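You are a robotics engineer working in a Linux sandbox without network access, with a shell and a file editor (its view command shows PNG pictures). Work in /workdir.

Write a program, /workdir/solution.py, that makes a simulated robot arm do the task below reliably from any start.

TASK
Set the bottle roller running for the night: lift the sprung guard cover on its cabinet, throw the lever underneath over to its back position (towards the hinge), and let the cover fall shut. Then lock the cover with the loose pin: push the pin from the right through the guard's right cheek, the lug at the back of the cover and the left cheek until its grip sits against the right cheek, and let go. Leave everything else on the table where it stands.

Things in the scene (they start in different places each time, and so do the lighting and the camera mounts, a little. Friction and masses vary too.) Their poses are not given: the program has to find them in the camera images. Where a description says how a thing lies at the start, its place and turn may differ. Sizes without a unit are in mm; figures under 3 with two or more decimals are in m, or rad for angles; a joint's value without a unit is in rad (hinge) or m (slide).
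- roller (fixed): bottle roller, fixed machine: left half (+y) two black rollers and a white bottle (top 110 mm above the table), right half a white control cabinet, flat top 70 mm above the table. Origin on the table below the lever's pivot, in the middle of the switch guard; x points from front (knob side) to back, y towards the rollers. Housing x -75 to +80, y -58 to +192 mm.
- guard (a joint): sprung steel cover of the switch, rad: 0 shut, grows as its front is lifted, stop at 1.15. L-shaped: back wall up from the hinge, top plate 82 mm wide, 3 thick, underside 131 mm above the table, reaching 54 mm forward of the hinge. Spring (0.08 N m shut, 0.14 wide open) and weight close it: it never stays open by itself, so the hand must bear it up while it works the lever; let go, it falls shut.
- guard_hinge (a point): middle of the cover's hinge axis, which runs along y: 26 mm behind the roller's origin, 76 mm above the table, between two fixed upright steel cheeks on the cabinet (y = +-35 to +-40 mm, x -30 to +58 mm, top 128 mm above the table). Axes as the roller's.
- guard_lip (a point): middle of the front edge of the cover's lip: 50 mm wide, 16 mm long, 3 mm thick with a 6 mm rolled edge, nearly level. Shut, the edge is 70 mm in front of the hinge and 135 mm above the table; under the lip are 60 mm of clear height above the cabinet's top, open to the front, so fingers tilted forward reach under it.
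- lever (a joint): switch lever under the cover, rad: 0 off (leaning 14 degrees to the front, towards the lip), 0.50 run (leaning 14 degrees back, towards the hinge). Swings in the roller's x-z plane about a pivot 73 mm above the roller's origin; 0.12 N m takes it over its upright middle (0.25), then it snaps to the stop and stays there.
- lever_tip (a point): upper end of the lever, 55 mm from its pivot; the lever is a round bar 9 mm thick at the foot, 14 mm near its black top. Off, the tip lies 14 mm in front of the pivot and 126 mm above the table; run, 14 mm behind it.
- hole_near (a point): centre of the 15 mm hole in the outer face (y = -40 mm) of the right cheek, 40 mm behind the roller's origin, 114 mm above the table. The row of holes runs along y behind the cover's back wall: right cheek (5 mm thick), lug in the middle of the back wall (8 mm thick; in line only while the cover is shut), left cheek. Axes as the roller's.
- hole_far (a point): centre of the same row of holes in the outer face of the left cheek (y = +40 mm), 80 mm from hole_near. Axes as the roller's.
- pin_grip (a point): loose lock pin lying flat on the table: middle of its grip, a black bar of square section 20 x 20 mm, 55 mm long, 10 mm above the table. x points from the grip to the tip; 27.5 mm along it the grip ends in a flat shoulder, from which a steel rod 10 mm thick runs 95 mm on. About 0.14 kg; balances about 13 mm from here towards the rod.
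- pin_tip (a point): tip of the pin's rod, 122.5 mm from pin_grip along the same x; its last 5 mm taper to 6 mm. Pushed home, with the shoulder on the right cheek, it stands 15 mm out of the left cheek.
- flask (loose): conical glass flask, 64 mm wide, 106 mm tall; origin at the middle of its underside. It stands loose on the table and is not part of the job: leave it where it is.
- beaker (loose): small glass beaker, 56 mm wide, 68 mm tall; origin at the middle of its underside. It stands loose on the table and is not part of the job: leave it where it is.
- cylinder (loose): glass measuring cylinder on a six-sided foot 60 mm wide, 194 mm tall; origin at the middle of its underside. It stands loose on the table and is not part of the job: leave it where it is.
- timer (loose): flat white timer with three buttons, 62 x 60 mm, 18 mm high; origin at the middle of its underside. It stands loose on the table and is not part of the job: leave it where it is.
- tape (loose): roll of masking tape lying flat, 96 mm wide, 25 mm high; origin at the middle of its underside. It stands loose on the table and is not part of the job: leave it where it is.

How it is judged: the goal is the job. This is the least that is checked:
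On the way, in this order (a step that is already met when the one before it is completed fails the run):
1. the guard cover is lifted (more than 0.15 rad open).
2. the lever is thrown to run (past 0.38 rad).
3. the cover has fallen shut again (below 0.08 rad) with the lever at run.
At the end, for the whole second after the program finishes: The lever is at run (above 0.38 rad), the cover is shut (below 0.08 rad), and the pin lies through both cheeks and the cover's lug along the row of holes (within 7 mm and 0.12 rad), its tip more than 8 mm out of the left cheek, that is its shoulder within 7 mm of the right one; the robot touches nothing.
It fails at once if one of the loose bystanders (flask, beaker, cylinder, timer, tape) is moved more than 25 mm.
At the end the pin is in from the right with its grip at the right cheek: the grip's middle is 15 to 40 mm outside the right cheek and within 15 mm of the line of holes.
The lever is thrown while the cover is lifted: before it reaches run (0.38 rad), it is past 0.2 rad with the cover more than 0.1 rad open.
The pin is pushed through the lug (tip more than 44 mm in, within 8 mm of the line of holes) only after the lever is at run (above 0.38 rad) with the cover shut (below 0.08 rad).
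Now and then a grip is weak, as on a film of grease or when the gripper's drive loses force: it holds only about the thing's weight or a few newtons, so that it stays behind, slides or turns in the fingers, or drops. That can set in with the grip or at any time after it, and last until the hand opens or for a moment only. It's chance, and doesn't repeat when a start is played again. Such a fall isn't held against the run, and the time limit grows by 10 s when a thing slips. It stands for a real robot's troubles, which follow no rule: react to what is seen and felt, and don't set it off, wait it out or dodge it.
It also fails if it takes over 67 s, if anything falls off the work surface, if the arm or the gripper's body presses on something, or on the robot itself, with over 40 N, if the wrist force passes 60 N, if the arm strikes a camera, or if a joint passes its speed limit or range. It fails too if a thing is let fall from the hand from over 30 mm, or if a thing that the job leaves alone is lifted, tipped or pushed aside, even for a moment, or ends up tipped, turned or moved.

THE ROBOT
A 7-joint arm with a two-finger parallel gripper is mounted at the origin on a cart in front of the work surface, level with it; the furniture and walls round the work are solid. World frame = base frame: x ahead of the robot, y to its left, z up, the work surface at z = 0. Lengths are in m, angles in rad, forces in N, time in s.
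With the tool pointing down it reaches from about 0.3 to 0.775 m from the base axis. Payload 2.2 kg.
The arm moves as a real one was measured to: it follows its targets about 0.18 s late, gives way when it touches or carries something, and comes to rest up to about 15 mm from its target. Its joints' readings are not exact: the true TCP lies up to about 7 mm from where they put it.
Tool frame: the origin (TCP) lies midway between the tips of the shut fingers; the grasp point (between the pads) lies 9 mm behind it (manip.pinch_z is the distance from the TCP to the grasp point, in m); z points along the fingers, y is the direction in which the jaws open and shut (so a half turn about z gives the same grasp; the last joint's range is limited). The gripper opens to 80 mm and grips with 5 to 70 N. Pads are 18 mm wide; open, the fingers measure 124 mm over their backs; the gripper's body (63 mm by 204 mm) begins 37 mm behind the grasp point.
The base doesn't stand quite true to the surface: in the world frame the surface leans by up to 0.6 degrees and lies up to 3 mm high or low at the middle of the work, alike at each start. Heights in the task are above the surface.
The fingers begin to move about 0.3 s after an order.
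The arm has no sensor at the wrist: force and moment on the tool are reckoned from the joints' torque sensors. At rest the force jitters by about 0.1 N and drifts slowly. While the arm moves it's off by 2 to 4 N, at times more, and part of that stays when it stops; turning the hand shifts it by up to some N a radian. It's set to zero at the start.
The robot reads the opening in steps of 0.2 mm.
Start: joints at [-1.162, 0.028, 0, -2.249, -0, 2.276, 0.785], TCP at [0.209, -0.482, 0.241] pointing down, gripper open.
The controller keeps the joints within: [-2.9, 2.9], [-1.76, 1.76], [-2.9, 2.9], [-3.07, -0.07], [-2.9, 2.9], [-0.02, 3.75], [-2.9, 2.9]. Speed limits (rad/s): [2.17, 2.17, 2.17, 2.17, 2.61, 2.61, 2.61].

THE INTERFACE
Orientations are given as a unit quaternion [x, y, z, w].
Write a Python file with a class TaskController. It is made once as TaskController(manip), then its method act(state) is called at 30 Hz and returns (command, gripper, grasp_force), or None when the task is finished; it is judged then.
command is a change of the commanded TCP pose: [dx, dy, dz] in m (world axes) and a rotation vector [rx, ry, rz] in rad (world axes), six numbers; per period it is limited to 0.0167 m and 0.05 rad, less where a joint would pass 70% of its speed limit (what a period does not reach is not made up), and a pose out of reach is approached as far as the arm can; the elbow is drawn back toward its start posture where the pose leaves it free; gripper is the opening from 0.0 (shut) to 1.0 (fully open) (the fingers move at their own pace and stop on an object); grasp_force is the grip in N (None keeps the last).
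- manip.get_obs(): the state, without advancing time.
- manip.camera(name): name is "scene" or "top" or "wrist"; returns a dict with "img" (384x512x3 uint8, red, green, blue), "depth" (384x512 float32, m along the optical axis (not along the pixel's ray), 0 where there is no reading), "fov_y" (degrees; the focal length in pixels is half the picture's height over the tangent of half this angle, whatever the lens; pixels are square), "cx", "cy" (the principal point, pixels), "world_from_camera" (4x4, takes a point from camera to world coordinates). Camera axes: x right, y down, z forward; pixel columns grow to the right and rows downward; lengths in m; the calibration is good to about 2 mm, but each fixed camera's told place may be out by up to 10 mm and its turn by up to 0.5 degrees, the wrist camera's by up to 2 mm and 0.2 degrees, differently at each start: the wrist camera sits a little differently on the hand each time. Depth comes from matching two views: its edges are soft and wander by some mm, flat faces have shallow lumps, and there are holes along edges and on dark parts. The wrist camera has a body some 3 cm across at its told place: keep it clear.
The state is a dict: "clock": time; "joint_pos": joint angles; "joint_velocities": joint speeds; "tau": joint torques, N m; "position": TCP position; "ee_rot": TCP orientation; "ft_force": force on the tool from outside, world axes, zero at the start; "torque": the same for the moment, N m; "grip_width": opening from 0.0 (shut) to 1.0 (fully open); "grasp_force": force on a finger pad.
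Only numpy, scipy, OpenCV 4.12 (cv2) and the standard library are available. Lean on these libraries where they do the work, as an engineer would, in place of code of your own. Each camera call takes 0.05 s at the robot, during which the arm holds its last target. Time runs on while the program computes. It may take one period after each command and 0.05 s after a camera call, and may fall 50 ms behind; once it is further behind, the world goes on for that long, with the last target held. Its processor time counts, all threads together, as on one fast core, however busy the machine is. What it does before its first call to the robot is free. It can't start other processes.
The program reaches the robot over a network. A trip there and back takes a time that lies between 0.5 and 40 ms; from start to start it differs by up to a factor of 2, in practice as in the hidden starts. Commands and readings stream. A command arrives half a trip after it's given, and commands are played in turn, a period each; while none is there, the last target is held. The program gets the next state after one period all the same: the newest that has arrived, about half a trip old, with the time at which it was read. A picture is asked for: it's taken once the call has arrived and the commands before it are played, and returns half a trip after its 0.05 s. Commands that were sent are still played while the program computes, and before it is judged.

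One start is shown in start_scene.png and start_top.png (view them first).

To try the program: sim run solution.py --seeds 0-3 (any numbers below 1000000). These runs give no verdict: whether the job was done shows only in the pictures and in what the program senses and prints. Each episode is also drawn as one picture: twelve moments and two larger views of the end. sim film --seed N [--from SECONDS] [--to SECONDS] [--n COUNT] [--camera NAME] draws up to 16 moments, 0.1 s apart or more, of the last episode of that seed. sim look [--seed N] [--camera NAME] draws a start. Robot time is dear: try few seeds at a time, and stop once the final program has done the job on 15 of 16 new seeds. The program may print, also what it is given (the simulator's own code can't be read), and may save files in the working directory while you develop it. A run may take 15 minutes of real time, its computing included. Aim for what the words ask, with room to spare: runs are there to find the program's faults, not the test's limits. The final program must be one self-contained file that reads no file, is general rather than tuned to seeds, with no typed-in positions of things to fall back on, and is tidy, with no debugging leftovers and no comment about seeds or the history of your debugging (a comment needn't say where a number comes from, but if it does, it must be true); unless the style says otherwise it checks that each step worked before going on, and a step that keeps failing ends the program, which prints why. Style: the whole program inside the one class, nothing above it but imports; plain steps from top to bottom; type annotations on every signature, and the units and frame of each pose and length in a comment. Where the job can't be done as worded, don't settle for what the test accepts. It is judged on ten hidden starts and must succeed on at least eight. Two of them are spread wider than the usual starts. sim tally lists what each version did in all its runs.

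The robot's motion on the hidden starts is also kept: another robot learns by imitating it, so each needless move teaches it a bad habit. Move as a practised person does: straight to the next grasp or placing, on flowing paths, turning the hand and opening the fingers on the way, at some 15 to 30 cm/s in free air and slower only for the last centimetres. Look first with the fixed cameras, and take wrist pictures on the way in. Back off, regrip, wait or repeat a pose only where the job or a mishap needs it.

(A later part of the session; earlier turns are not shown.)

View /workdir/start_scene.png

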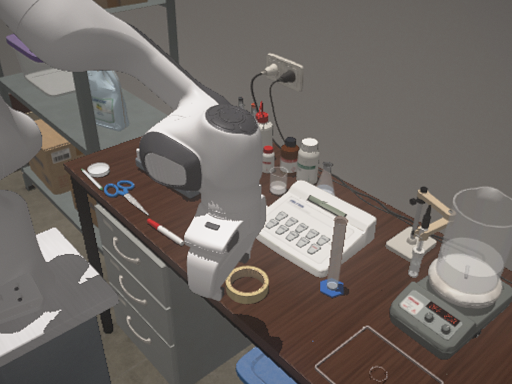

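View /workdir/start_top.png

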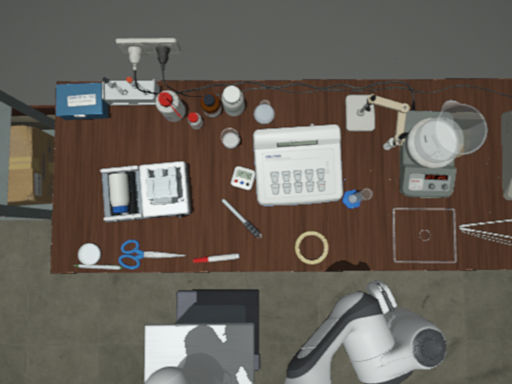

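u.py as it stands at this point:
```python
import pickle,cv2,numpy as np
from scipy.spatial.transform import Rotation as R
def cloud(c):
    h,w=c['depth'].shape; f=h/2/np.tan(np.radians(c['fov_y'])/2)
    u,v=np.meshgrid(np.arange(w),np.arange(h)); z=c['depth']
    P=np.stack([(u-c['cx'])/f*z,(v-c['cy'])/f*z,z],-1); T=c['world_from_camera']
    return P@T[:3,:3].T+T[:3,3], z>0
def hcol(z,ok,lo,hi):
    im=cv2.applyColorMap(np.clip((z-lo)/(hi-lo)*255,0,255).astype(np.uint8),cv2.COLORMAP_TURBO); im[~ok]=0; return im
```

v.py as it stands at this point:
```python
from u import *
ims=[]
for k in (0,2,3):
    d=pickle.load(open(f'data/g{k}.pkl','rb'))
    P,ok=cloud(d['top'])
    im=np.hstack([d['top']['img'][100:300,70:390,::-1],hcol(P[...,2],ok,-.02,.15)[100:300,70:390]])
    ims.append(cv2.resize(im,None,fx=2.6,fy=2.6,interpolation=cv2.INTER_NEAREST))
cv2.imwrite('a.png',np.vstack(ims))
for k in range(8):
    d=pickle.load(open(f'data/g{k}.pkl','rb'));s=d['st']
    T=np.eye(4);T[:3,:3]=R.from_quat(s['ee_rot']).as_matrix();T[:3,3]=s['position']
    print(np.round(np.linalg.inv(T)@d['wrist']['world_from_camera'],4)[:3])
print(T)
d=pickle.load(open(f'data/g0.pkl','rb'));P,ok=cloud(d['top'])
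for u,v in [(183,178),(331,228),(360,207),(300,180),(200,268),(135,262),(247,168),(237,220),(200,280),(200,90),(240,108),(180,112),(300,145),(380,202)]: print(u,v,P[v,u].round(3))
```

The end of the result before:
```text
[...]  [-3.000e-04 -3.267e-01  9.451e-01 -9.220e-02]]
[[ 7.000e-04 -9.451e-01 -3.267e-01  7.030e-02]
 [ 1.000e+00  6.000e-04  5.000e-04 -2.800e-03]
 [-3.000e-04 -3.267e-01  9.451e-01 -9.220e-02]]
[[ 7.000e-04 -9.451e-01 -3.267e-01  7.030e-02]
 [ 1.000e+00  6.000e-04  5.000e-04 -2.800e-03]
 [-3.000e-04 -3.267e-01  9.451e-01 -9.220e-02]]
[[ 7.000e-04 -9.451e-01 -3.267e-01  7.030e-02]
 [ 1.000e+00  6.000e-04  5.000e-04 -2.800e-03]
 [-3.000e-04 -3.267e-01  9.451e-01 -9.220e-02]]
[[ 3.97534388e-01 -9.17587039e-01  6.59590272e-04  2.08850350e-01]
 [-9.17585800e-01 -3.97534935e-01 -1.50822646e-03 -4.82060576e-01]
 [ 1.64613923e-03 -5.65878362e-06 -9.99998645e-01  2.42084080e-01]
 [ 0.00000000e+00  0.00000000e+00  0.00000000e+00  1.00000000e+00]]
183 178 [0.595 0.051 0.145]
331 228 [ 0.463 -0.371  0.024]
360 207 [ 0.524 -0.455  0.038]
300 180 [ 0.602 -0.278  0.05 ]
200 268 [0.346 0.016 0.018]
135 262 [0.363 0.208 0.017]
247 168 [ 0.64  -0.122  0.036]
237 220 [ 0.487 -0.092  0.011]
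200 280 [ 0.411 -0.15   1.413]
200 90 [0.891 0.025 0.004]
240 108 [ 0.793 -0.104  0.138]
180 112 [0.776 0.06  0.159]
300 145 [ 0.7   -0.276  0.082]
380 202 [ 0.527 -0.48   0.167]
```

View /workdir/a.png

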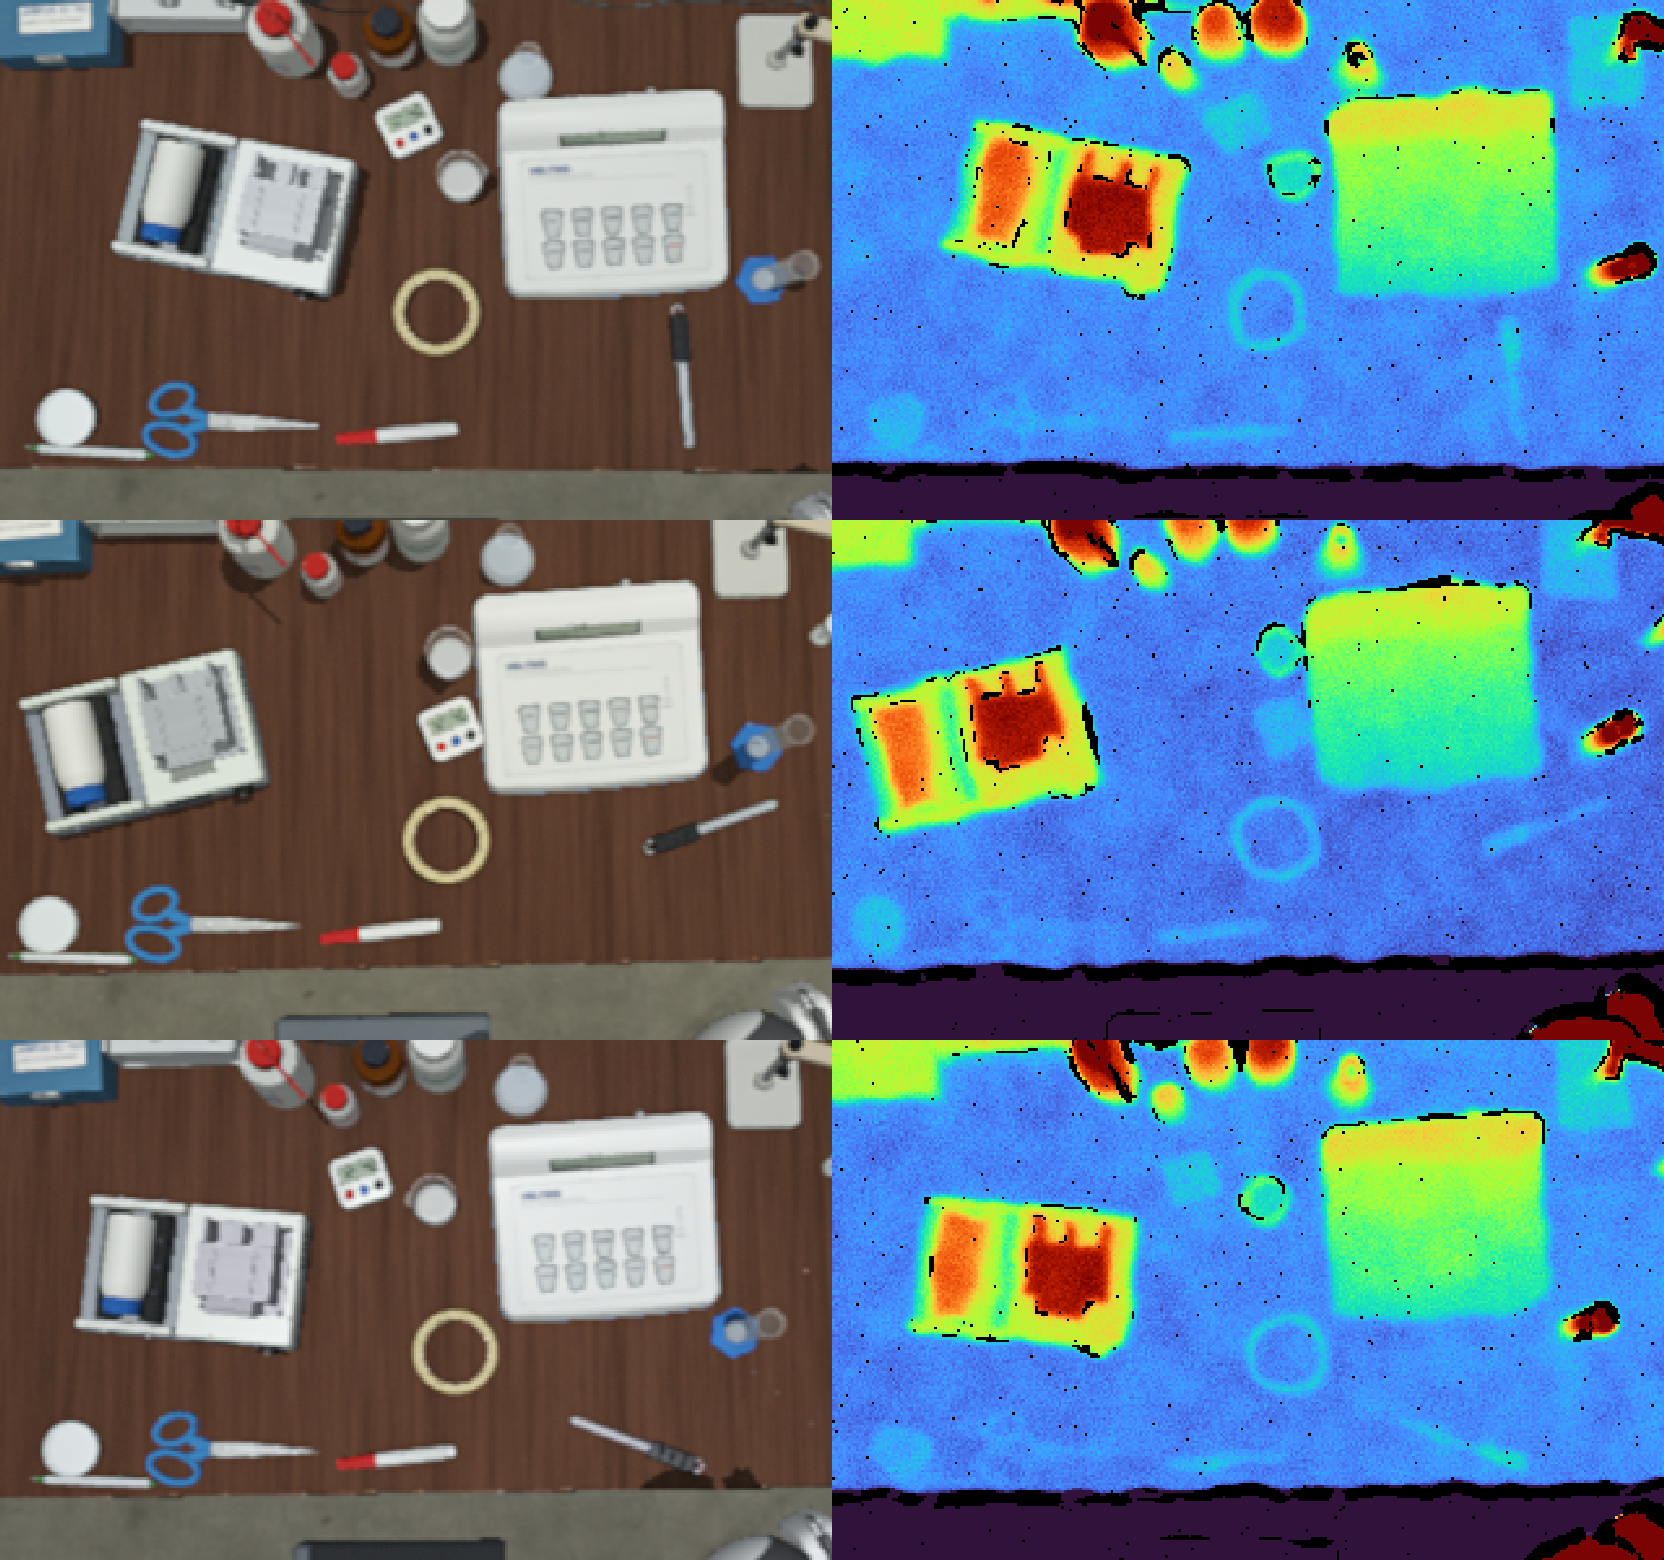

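```bash
cd /workdir; cat > ex1.py <<'E'
import numpy as np, pickle, time, os
from scipy.spatial.transform import Rotation as R
def rot(p): return R.from_euler('ZYX',[p[3],-p[4],np.pi])
class TaskController:
    def __init__(s, manip):
        s.m=manip; s.g=s.run(); s.log=[]; s.pics=[]; s.grip=1.
    def act(s, st):
        s.st=st
        return next(s.g,None)
    def go(s,goal,T,pics=()):
        a=s.p.copy(); goal=np.array(goal,float); n=int(T*30)
        for i in range(1,n+1):
            u=i/n; q=a+(goal-a)*(1-np.cos(np.pi*u))/2
            c=np.r_[q[:3]-s.p[:3],(rot(q)*rot(s.p).inv()).as_rotvec()]; s.p=q
            s.log.append((q,s.st))
            yield c,s.grip,30
            if i in [int(x*n) for x in pics]: s.pics.append((s.m.camera('wrist'),s.st,s.m.get_obs()))
    def run(s):
        s.p=np.r_[s.st['position'],-1.162,0]
        top=s.m.camera('top')
        s.grip=0.07
        yield from s.go([.47,.075,.2,-.2,.6],3.3,(.6,.7,.8,.9))
        yield from s.go(s.p,1.2,(1,))
        yield from s.go([.51,.068,.12,-.2,.7],1,(.5,))
        yield from s.go(s.p,1.2,(1,))
        s.grip=1
        yield from s.go([.45,-.1,.26,-.2,0],1.5)
        yield from s.go([.44,-.36,.22,0,0],1.5,(.7,))
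        yield from s.go(s.p,1,(1,))
        yield from s.go([.45,-.36,.08,0,0],1,(.5,))
        yield from s.go(s.p,1,(1,))
        yield from s.go([.45,-.25,.25,.5,0],1.2)
        s.grip=.25
        yield from s.go([.60,-.11,.22,1.37,.5],1.5,(.8,))
        yield from s.go(s.p,1,(1,))
        yield from s.go([.60,-.11,.16,1.37,.0],1,(.5,))
        yield from s.go(s.p,1,(1,))
        for d in ([.003,0,0],[.003,0,0],[-.003,0,0],[-.003,0,0],[0,0,.003],[0,0,-.003],[0,.003,0],[0,-.003,0]):
            yield from s.go(s.p+np.r_[d,0,0],.2)
            yield from s.go(s.p,.6)
        yield from s.go([.62,-.0,.22,1.37,.0],1.2)
        yield from s.go(s.p,.6,(1,))
        pickle.dump((top,s.log,s.pics),open('/workdir/data/ex1.pkl','wb'))
E
sim run ex1.py --seeds 0; cat > v.py <<'E'
from u import *
top,log,pics=pickle.load(open('data/ex1.pkl','rb'))
def rot(p): return R.from_euler('ZYX',[p[3],-p[4],np.pi])
for q,s in log[::5]:
    print('%.2f'%s['clock'],(q[:3]*1e3).round(1),((s['position']-q[:3])*1e3).round(1),((R.from_quat(s['ee_rot'])*rot(q).inv()).as_rotvec()*1e3).round(0),s['ft_force'].round(1),round(s['grip_width'],3))
ims=[]
for c,_,_ in pics:
    P,ok=cloud(c); ims.append(np.hstack([c['img'][...,::-1],hcol(P[...,2],ok,-.02,.15)]))
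print(len(ims))
while len(ims)%8: ims.append(ims[0]*0)
for k,n in enumerate('ab'): cv2.imwrite(n+'.png',np.vstack([np.hstack(ims[k*8+2*i:k*8+2*i+2]) for i in range(4)]))
E
python3 v.py
```

View /workdir/a.png

View /workdir/b.png

```text
seed 0: ran (29.17 s, 0.12 s of it while the program computed)
  peaks (forces smoothed over 0.04 s; joint_speed as a share of its limit): {'wrist_N': 31.59, 'joint_speed': 0.71}
seed 0 drawn, picture: /workdir/pics/film_9_0.png
1 run
0.00 [ 208.9 -481.9  242.1] [-0.1 -0.1  0. ] [-1. -1. -0.] [0. 0. 0.] 1.0
0.23 [ 211.2 -477.   241.7] [-2.4 -5.   0.4] [ 3.  2. -9.] [ 0.  -0.2 -0.1] 1.0
0.39 [ 216.7 -465.3  240.8] [ -6.7 -16.2   1.2] [ 15.   7. -26.] [-0.9 -1.2  0.7] 0.994
0.56 [ 225.3 -446.9  239.4] [ -9.3 -29.3   0.7] [ 33.  16. -44.] [-1.9 -0.9 -0.9] 0.824
0.72 [ 236.8 -422.5  237.6] [-10.8 -40.4  -0.2] [ 46.  24. -58.] [-0.6  0.4 -1.7] 0.618
0.89 [ 250.8 -392.5  235.3] [-12.4 -49.3   0.1] [ 53.  33. -68.] [-1.8  0.3 -2.9] 0.412
1.06 [ 267.1 -357.8  232.7] [-14.2 -56.4   0.9] [ 56.  45. -74.] [-2.3 -0.5 -0.9] 0.206
1.23 [ 285.2 -319.2  229.8] [-15.6 -61.8   1.4] [ 57.  56. -77.] [-2.2 -2.2 -1.7] 0.076
1.39 [ 304.6 -277.8  226.7] [-15.9 -64.8   1.6] [ 58.  64. -79.] [-2.8  1.  -4. ] 0.07
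1.56 [ 325.  -234.4  223.4] [-16.1 -66.    1.7] [ 57.  70. -80.] [-4.7 -0.1 -2.2] 0.07
1.73 [ 345.6 -190.3  220. ] [-16.2 -65.2   1.8] [ 53.  75. -81.] [-4.4  0.1 -3.3] 0.07
1.89 [ 366.2 -146.5  216.7] [-16.3 -62.9   1.8] [ 46.  78. -81.] [-3.6  0.2 -2.7] 0.07
2.12 [ 386.  -104.1  213.5] [ -9.  -41.6   0.6] [ 28.  62. -48.] [-5.2  0.3 -5.5] 0.07
2.29 [404.7 -64.3 210.5] [-16.  -50.    1.9] [ 26.  71. -66.] [-6.6 -0.8 -3.5] 0.07
2.53 [421.8 -27.9 207.8] [-12.2 -35.1   6. ] [  4.  46. -43.] [-6.7 -0.3 -2.4] 0.07
2.70 [436.7   4.  205.4] [-19.2 -39.6   5.7] [  7.  52. -58.] [-6.6 -2.9 -5.2] 0.07
2.93 [449.3  30.8 203.3] [-19.  -25.5   2.3] [ -7.  36. -36.] [-4.2  0.2 -4.1] 0.07
3.10 [459.   51.6 201.8] [-20.5 -27.    1.5] [ -9.  39. -41.] [-6.1 -2.6 -4.4] 0.07
3.33 [465.8  66.1 200.7] [-13.9 -15.8  -0.2] [-16.  26. -21.] [-6.5 -1.2 -4.6] 0.07
3.50 [469.4  73.7 200.1] [-11.6 -12.8  -0.9] [-16.  23. -17.] [-8.2 -0.8 -3.8] 0.07
3.67 [470.  75. 200.] [-7.7 -6.3 -1.8] [-18.  16.  -6.] [-7.  -2.5 -5.1] 0.07
3.83 [470.  75. 200.] [-5.5 -3.3 -2.1] [-19.  13.  -1.] [-6.7 -3.3 -5. ] 0.07
4.00 [470.  75. 200.] [-4.8 -3.4 -2.2] [-19.  12.  -1.] [-7.8 -2.5 -4.6] 0.07
4.17 [470.  75. 200.] [-4.7 -3.3 -2.5] [-19.  12.  -1.] [-7.5 -1.8 -4.6] 0.07
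4.33 [470.  75. 200.] [-4.7 -2.8 -2.7] [-18.  13.  -0.] [-7.  -2.1 -5.4] 0.07
4.50 [470.  75. 200.] [-4.8 -2.3 -2.9] [-18.  13.  -0.] [-6.8 -2.7 -5.2] 0.07
4.67 [470.  75. 200.] [-4.8 -2.  -3.1] [-18.  13.   0.] [-7.5 -2.7 -5.4] 0.07
4.83 [470.1  75.  199.8] [-4.9 -1.6 -3.1] [-18.  13.   0.] [-7.3 -2.7 -5. ] 0.07
5.07 [473.8  74.3 192.4] [-8.5 -0.9  4.2] [-16.  22.   0.] [-7.2 -2.8 -4.9] 0.07
5.23 [481.9  72.9 176.3] [-14.4   0.2  16.4] [-12.  35.   1.] [-6.9 -2.5 -3. ] 0.07
5.40 [492.1  71.1 155.8] [-19.4   3.3  24.9] [ 0. 46.  5.] [-6.5 -2.6 -4.7] 0.07
5.63 [501.8  69.4 136.5] [-19.2   3.4  28.2] [22. 45.  9.] [-7.5 -1.5 -4.7] 0.07
5.80 [508.3  68.3 123.5] [-17.3   3.9  30.6] [30. 37. 10.] [-7.5 -0.8 -5. ] 0.07
5.97 [510.  68. 120.] [-12.6   1.5  20. ] [22. 25.  5.] [-6.2 -2.7 -3.8] 0.07
6.13 [510.  68. 120.] [-10.   -0.6   8.8] [ 9. 21. -0.] [-6.5 -2.5 -6.5] 0.07
6.30 [510.  68. 120.] [-9.  -0.8  5. ] [ 3. 20. -2.] [-5.4 -1.9 -5.6] 0.07
6.47 [510.  68. 120.] [-8.3 -0.6  5.1] [ 3. 20. -3.] [-5.6 -1.8 -4.6] 0.07
6.63 [510.  68. 120.] [-8.1 -0.8  5.3] [ 3. 19. -3.] [-5.8 -1.7 -4.5] 0.07
6.80 [510.  68. 120.] [-8.1 -0.8  5.3] [ 3. 19. -3.] [-5.8 -1.4 -4.6] 0.07
6.97 [510.  68. 120.] [-8.1 -0.8  5.3] [ 3. 19. -3.] [-6.  -1.5 -4.7] 0.07
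7.13 [510.  68. 120.] [-8.1 -0.8  5.3] [ 3. 19. -3.] [-5.9 -1.4 -4.8] 0.07
7.38 [508.2  62.9 124.2] [-6.3  4.3  1. ] [-1. -1. -3.] [-5.6 -1.3 -4.6] 0.07
7.54 [503.   48.3 136.4] [ -1.5  17.2 -12. ] [-17. -56.   2.] [-4.8  0.1 -5.3] 0.07
7.71 [495.  26. 155.] [  4.8  28.1 -28.9] [ -46. -110.   -2.] [-6.  -0.3 -7.4] 0.206
7.88 [485.2  -1.4 177.8] [ 14.1  33.  -36.8] [ -69. -155.  -25.] [-6.5 -1.1 -5.7] 0.409
8.04 [474.8 -30.6 202.2] [ 26.1  39.9 -32.7] [ -75. -226.  -35.] [-3.9 -0.7 -3.5] 0.615
8.21 [465. -58. 225.] [ 32.6  60.  -43.9] [ -66. -309.  -32.] [-7.5 -2.7 -2.8] 0.824
8.38 [457.  -80.3 243.6] [ 38.2  79.1 -59.4] [ -82. -373.  -27.] [-7.5 -2.4 -4.1] 0.988
8.54 [451.8 -94.9 255.8] [ 40.2  88.9 -69.5] [ -85. -391.  -32.] [-6.   1.3 -3.6] 1.0
8.71 [ 450. -100.  260.] [ 33.7  81.8 -71.9] [ -76. -350.  -33.] [-6.9 -1.1 -3.6] 1.0
8.88 [ 449.7 -107.8  258.8] [ 31.4  81.6 -62.5] [ -76. -324.  -30.] [-7.3 -0.7 -3.6] 1.0
9.04 [ 448.8 -130.4  255.3] [ 31.8  99.7 -55.3] [ -75. -322.  -38.] [-8.7 -1.6 -4.4] 1.0
9.21 [ 447.5 -165.   250. ] [ 32.4 116.6 -47.4] [ -78. -325.  -51.] [-7.5 -0.5 -2.6] 1.0
9.38 [ 445.9 -207.4  243.5] [ 29.4 127.2 -41.8] [ -75. -321.  -66.] [-7.5 -1.  -3.1] 1.0
9.54 [ 444.1 -252.6  236.5] [ 24.4 132.9 -40.4] [ -64. -315.  -75.] [-8.7 -2.1 -3.1] 1.0
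9.71 [ 442.5 -295.   230. ] [ 22.6 133.  -40.1] [ -49. -316.  -76.] [-8.8 -2.2 -3.5] 1.0
9.94 [ 441.2 -329.6  224.7] [ 22.9 113.4 -44.3] [ -41. -324.  -59.] [-7.9 -3.4 -3.2] 1.0
10.11 [ 440.3 -352.2  221.2] [ 23.8 110.8 -46.7] [ -36. -323.  -50.] [-8.8 -0.5 -0.7] 1.0
10.28 [ 440. -360.  220.] [ 23.7  94.4 -49. ] [ -32. -322.  -35.] [-7.5 -4.9 -3.4] 1.0
10.44 [ 440. -360.  220.] [ 23.9  79.5 -51.9] [ -30. -321.  -23.] [-8.6 -1.8 -3.6] 1.0
10.61 [ 440. -360.  220.] [ 25.3  77.2 -53.2] [ -28. -321.  -17.] [-8.5 -1.9 -2.6] 1.0
10.78 [ 440. -360.  220.] [ 25.6  77.1 -53.1] [ -27. -321.  -15.] [-8.7 -1.9 -1.9] 1.0
10.94 [ 440. -360.  220.] [ 25.7  77.  -53. ] [ -27. -321.  -14.] [-8.7 -1.8 -1.9] 1.0
11.11 [ 440. -360.  220.] [ 25.6  77.  -53. ] [ -27. -321.  -14.] [-8.9 -1.9 -2.2] 1.0
11.28 [ 440. -360.  220.] [ 25.5  76.8 -53. ] [ -27. -321.  -15.] [-9.8 -2.3 -2.9] 1.0
11.51 [ 440.7 -360.   210.6] [ 24.7  76.6 -43.7] [ -26. -321.  -15.] [-9.7 -2.  -3.2] 1.0
11.68 [ 442.5 -360.   185. ] [ 22.4  77.8 -21.3] [ -21. -319.  -14.] [-8.6 -3.5 -2.4] 1.0
11.84 [ 445. -360.  150.] [18.8 78.4 -2.1] [ -14. -315.  -14.] [-8.1 -4.4 -2.3] 1.0
12.07 [ 447.5 -360.   115. ] [18.3 80.6 -9.2] [ -13. -309.  -11.] [-8.  -2.3 -2. ] 1.0
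12.24 [ 449.3 -360.    89.4] [ 19.3  81.9 -11.7] [ -14. -308.   -8.] [-9.2 -1.9 -0.5] 1.0
12.41 [ 450. -360.   80.] [ 20.3  81.8 -30.8] [ -13. -307.   -9.] [-8.8 -2.8 -5.3] 1.0
12.57 [ 450. -360.   80.] [ 21.6  81.  -50.1] [  -9. -307.  -16.] [-8.1 -1.6 -2.7] 1.0
12.74 [ 450. -360.   80.] [ 23.7  79.9 -54.3] [  -7. -311.  -20.] [-8.2 -1.6 -2.8] 1.0
12.91 [ 450. -360.   80.] [ 25.5  79.  -52.9] [  -9. -315.  -14.] [-8.  -3.  -2.5] 1.0
13.07 [ 450. -360.   80.] [ 25.7  78.2 -52.3] [ -10. -316.   -5.] [-6.9 -2.9 -2.1] 1.0
13.24 [ 450. -360.   80.] [ 25.9  77.2 -51.8] [ -12. -317.    4.] [-8.6 -3.6 -3.2] 1.0
13.41 [ 450. -360.   80.] [ 26.2  76.5 -51.3] [ -13. -317.    9.] [-10.8  -3.2  -2.6] 1.0
13.64 [ 450.  -354.8   88. ] [ 26.7  71.  -58.9] [ -10. -318.  -12.] [-10.7  -3.6  -3.4] 1.0
13.81 [ 450.  -340.4  110.4] [ 29.1  58.6 -80.1] [   2. -322.  -64.] [-9.4 -3.2 -2.8] 1.0
13.97 [ 450.  -319.2  143. ] [  37.3   45.9 -103.3] [  27. -333. -122.] [-10.2  -3.7  -2.6] 1.0
14.14 [ 450.  -295.4  179.8] [  45.7   40.4 -112.9] [  69. -337. -166.] [-8.7 -2.9 -4.9] 1.0
14.31 [ 450.  -273.5  213.8] [  50.    41.3 -107.1] [ 106. -332. -163.] [-9.2 -3.7 -3.6] 1.0
14.47 [ 450.  -257.4  238.6] [ 48.8  47.4 -92.9] [ 130. -317. -132.] [-8.9 -5.7 -3.4] 1.0
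14.64 [ 450.  -250.2  249.7] [ 45.2  59.1 -73.6] [ 144. -303.  -82.] [-9.2 -6.2 -4.6] 1.0
14.81 [ 452.9 -247.3  249.4] [ 38.3  66.6 -55.9] [ 142. -286.  -51.] [-9.5 -6.4 -0.7] 1.0
14.97 [ 464.3 -236.6  247.1] [ 25.9  60.8 -50.1] [ 132. -250.  -91.] [-9.7 -6.6 -4.1] 1.0
15.14 [ 483.1 -219.1  243.4] [  9.8  51.4 -46.9] [ 125. -206. -152.] [-12.1  -8.3  -3.2] 0.903
15.31 [ 506.9 -196.9  238.6] [ -6.4  47.  -45.2] [ 121. -162. -201.] [-9.9 -9.3 -3.8] 0.703
15.47 [ 532.8 -172.7  233.4] [-15.4  45.4 -43.1] [ 126. -123. -227.] [-12.   -9.4  -3.1] 0.494
15.64 [ 557.9 -149.3  228.4] [-18.2  44.9 -42.2] [ 138.  -91. -226.] [-6.9 -7.9 -6.4] 0.291
15.81 [ 579.  -129.6  224.2] [-15.  48. -43.] [ 162.  -69. -201.] [ -9.9 -10.7  -4.4] 0.252
16.05 [ 593.5 -116.1  221.3] [  3.6  63.3 -46.2] [ 239.  -66. -122.] [-9.2 -9.4 -4.9] 0.249
16.22 [ 599.8 -110.2  220. ] [ 10.5  66.5 -49.4] [265. -61. -97.] [-9.3 -9.6 -3.9] 0.249
16.38 [ 600. -110.  220.] [ 20.   73.6 -50.9] [296. -63. -52.] [ -8.2 -10.1  -6.8] 0.249
16.55 [ 600. -110.  220.] [ 24.9  75.9 -51.9] [309. -66. -39.] [-6.3 -9.1 -6.3] 0.249
16.72 [ 600. -110.  220.] [ 25.8  75.5 -51.9] [310. -67. -35.] [-8.4 -8.8 -7. ] 0.249
16.88 [ 600. -110.  220.] [ 26.1  75.1 -51.9] [309. -67. -33.] [-7.4 -9.7 -6.4] 0.249
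17.05 [ 600. -110.  220.] [ 26.1  75.  -52.5] [307. -66. -31.] [ -7.4 -10.   -5.6] 0.249
17.22 [ 600. -110.  220.] [ 26.1  74.9 -53. ] [306. -65. -29.] [-7.8 -9.9 -5.7] 0.249
17.45 [ 600.  -110.   217.4] [ 26.2  74.6 -51.1] [325. -68. -27.] [ -8.2 -12.   -6. ] 0.249
17.62 [ 600.  -110.   207.6] [ 26.2  74.7 -42.6] [401. -84. -26.] [ -9.1 -12.   -7.7] 0.249
17.78 [ 600.  -110.   193.1] [ 26.5  73.4 -35.4] [ 476. -107.   -9.] [-8.3 -9.5 -3. ] 0.249
18.02 [ 600.  -110.   177.8] [ 30.7  74.3 -36.5] [ 472. -112.    9.] [ -6.  -11.2  -3.6] 0.249
18.18 [ 600.  -110.   165.7] [ 32.9  75.4 -35. ] [ 478. -112.   14.] [ -8.9 -11.7  -5.3] 0.249
18.35 [ 600.  -110.   160.2] [ 32.7  75.6 -41.6] [422. -97.  16.] [ -8.4 -13.3  -4.2] 0.249
18.52 [ 600. -110.  160.] [ 32.7  78.4 -48.7] [360. -84.  16.] [ -7.4 -12.9  -1.7] 0.249
18.68 [ 600. -110.  160.] [ 32.9  78.7 -50.5] [343. -80.  14.] [ -8.9 -11.2  -2.9] 0.249
18.85 [ 600. -110.  160.] [ 32.5  75.9 -51.1] [340. -80.  10.] [ -7.8 -12.8  -3.7] 0.249
19.02 [ 600. -110.  160.] [ 32.4  74.6 -51.4] [339. -80.   8.] [ -6.6 -13.9  -3.7] 0.249
19.18 [ 600. -110.  160.] [ 32.3  74.8 -51.6] [338. -79.   9.] [ -6.8 -13.   -3.8] 0.249
19.35 [ 600. -110.  160.] [ 32.3  75.  -51.8] [337. -79.  10.] [ -7.1 -12.9  -4.2] 0.249
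19.58 [ 602.2 -110.   160. ] [ 29.9  74.9 -52. ] [336. -78.  10.] [ -6.2 -12.1  -3.7] 0.249
19.75 [ 603. -110.  160.] [ 29.1  74.9 -52.1] [335. -78.  10.] [ -6.5 -12.   -3.1] 0.249
19.92 [ 603. -110.  160.] [ 29.1  75.  -52.3] [334. -77.  11.] [ -6.5 -12.2  -2.9] 0.249
20.08 [ 603. -110.  160.] [ 29.   75.1 -52.5] [333. -77.  11.] [ -6.8 -11.3  -2.7] 0.249
20.25 [ 603. -110.  160.] [ 29.   74.9 -52.6] [333. -77.  11.] [ -6.8 -11.6  -2.9] 0.249
20.42 [ 605.8 -110.   160. ] [ 26.1  74.9 -52.7] [332. -77.  11.] [ -6.6 -12.3  -2.8] 0.249
20.58 [ 606. -110.  160.] [ 25.8  74.9 -52.9] [331. -76.  11.] [ -5.9 -12.   -2.9] 0.249
20.75 [ 606. -110.  160.] [ 25.8  75.1 -53.1] [331. -76.  12.] [ -5.8 -12.   -2.8] 0.249
20.92 [ 606. -110.  160.] [ 25.8  75.1 -53.2] [330. -76.  12.] [ -6.5 -12.   -3.1] 0.249
21.08 [ 605.8 -110.   160. ] [ 25.9  75.  -53.3] [330. -76.  12.] [ -6.4 -12.2  -2.9] 0.249
21.25 [ 603. -110.  160.] [ 28.7  75.  -53.3] [329. -75.  12.] [ -6.6 -12.   -2.4] 0.249
21.42 [ 603. -110.  160.] [ 28.7  74.8 -53.4] [329. -75.  12.] [ -6.4 -11.5  -2. ] 0.249
21.58 [ 603. -110.  160.] [ 28.7  74.6 -53.4] [329. -75.  12.] [ -6.5 -11.2  -3. ] 0.249
21.75 [ 603. -110.  160.] [ 28.6  74.5 -53.4] [329. -75.  12.] [ -6.4 -10.7  -3.3] 0.249
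21.92 [ 602.2 -110.   160. ] [ 29.4  74.5 -53.5] [328. -75.  12.] [ -6.5 -11.1  -2.8] 0.249
22.08 [ 600. -110.  160.] [ 31.6  74.5 -53.5] [328. -75.  12.] [ -6.6 -10.9  -2.8] 0.249
22.25 [ 600. -110.  160.] [ 31.6  74.3 -53.6] [328. -75.  12.] [ -7.  -10.9  -3.3] 0.249
22.42 [ 600. -110.  160.] [ 31.6  74.2 -53.6] [328. -75.  11.] [ -6.7 -10.5  -3.1] 0.249
22.58 [ 600. -110.  160.] [ 31.6  74.1 -53.6] [328. -75.  11.] [ -6.6 -10.7  -3.1] 0.249
22.75 [ 600.  -110.   161.5] [ 31.5  74.1 -55.2] [327. -75.  11.] [ -6.4 -10.7  -3.5] 0.249
22.92 [ 600. -110.  163.] [ 31.5  74.2 -56.7] [327. -75.  11.] [ -6.5 -10.6  -3.1] 0.249
23.08 [ 600. -110.  163.] [ 31.5  74.2 -56.7] [327. -75.  12.] [ -6.5 -11.2  -3. ] 0.249
23.25 [ 600. -110.  163.] [ 31.5  74.2 -56.7] [327. -75.  12.] [ -6.8 -11.   -3. ] 0.249
23.42 [ 600. -110.  163.] [ 31.5  74.2 -56.8] [327. -75.  12.] [ -6.8 -10.9  -3.1] 0.249
23.58 [ 600.  -110.   160.8] [ 31.5  74.2 -54.5] [327. -75.  12.] [ -6.6 -11.2  -3.1] 0.249
23.75 [ 600. -110.  160.] [ 31.5  74.1 -53.9] [326. -74.  12.] [ -7.2 -11.5  -3.1] 0.249
23.92 [ 600. -110.  160.] [ 31.4  74.  -54. ] [326. -74.  12.] [ -7.  -11.6  -3.4] 0.249
24.08 [ 600. -110.  160.] [ 31.4  74.  -54. ] [326. -74.  12.] [ -6.8 -11.8  -3.8] 0.249
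24.25 [ 600. -110.  160.] [ 31.4  74.  -54. ] [325. -74.  12.] [ -6.5 -11.7  -3.5] 0.249
24.42 [ 600.  -107.2  160. ] [ 31.4  71.2 -54. ] [325. -74.  12.] [ -6.6 -12.2  -3.4] 0.249
24.58 [ 600. -107.  160.] [ 31.5  72.2 -54. ] [325. -74.  14.] [ -7.1 -10.9  -2.7] 0.249
24.75 [ 600. -107.  160.] [ 31.6  73.9 -54. ] [325. -73.  16.] [-10.  -11.1  -2.9] 0.249
24.92 [ 600. -107.  160.] [ 31.6  74.  -54. ] [325. -73.  17.] [ -9.7 -11.2  -2.9] 0.249
25.08 [ 600.  -107.2  160. ] [ 31.6  74.  -54.1] [325. -73.  16.] [ -9.3 -11.3  -3.5] 0.249
25.25 [ 600. -110.  160.] [ 31.5  76.6 -54.1] [325. -73.  16.] [ -9.1 -11.8  -3.3] 0.249
25.42 [ 600. -110.  160.] [ 31.4  75.  -54.3] [324. -73.  14.] [ -6.9 -11.8  -2.6] 0.249
25.58 [ 600. -110.  160.] [ 31.3  74.1 -54.5] [323. -73.  13.] [ -7.9 -12.1  -2.2] 0.249
25.75 [ 600. -110.  160.] [ 31.3  74.1 -54.5] [323. -73.  13.] [ -8.  -12.1  -1.9] 0.249
25.92 [ 600.2 -109.2  160.5] [ 31.1  73.3 -54.9] [323. -73.  13.] [ -8.1 -12.   -1.8] 0.249
26.08 [ 601.8 -100.1  165.4] [ 29.5  64.3 -59.9] [323. -73.  13.] [ -8.1 -12.3  -1.7] 0.249
26.25 [605.  -82.5 175. ] [ 26.7  51.  -68.8] [323. -72.  16.] [ -8.7 -14.2  -3.8] 0.249
26.42 [609.1 -59.8 187.4] [ 25.2  42.1 -75.3] [322. -74.  16.] [ -9.7 -14.8  -3.1] 0.249
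26.58 [613.4 -36.2 200.3] [ 25.1  40.9 -76.4] [321. -80.  16.] [ -9.  -15.   -4.8] 0.249
26.75 [617.1 -16.1 211.2] [ 21.9  23.7 -86. ] [304. -78.  11.] [ -9.2 -28.3 -12.7] 0.249
26.92 [619.4  -3.3 218.2] [ 19.7  11.3 -92.7] [290. -74.   6.] [-11.3 -36.9 -17.9] 0.249
27.08 [620.   0. 220.] [ 19.2   8.2 -94.2] [274. -71.   4.] [-11.9 -39.6 -20. ] 0.249
27.25 [620.   0. 220.] [ 19.2   8.1 -94.2] [267. -69.   3.] [-11.3 -39.2 -20. ] 0.249
27.42 [620.   0. 220.] [ 19.2   8.1 -94.1] [265. -69.   2.] [-10.9 -39.2 -19.9] 0.249
27.58 [620.   0. 220.] [ 19.2   8.1 -94.1] [264. -68.   3.] [-11.2 -38.9 -19.6] 0.249
16
```

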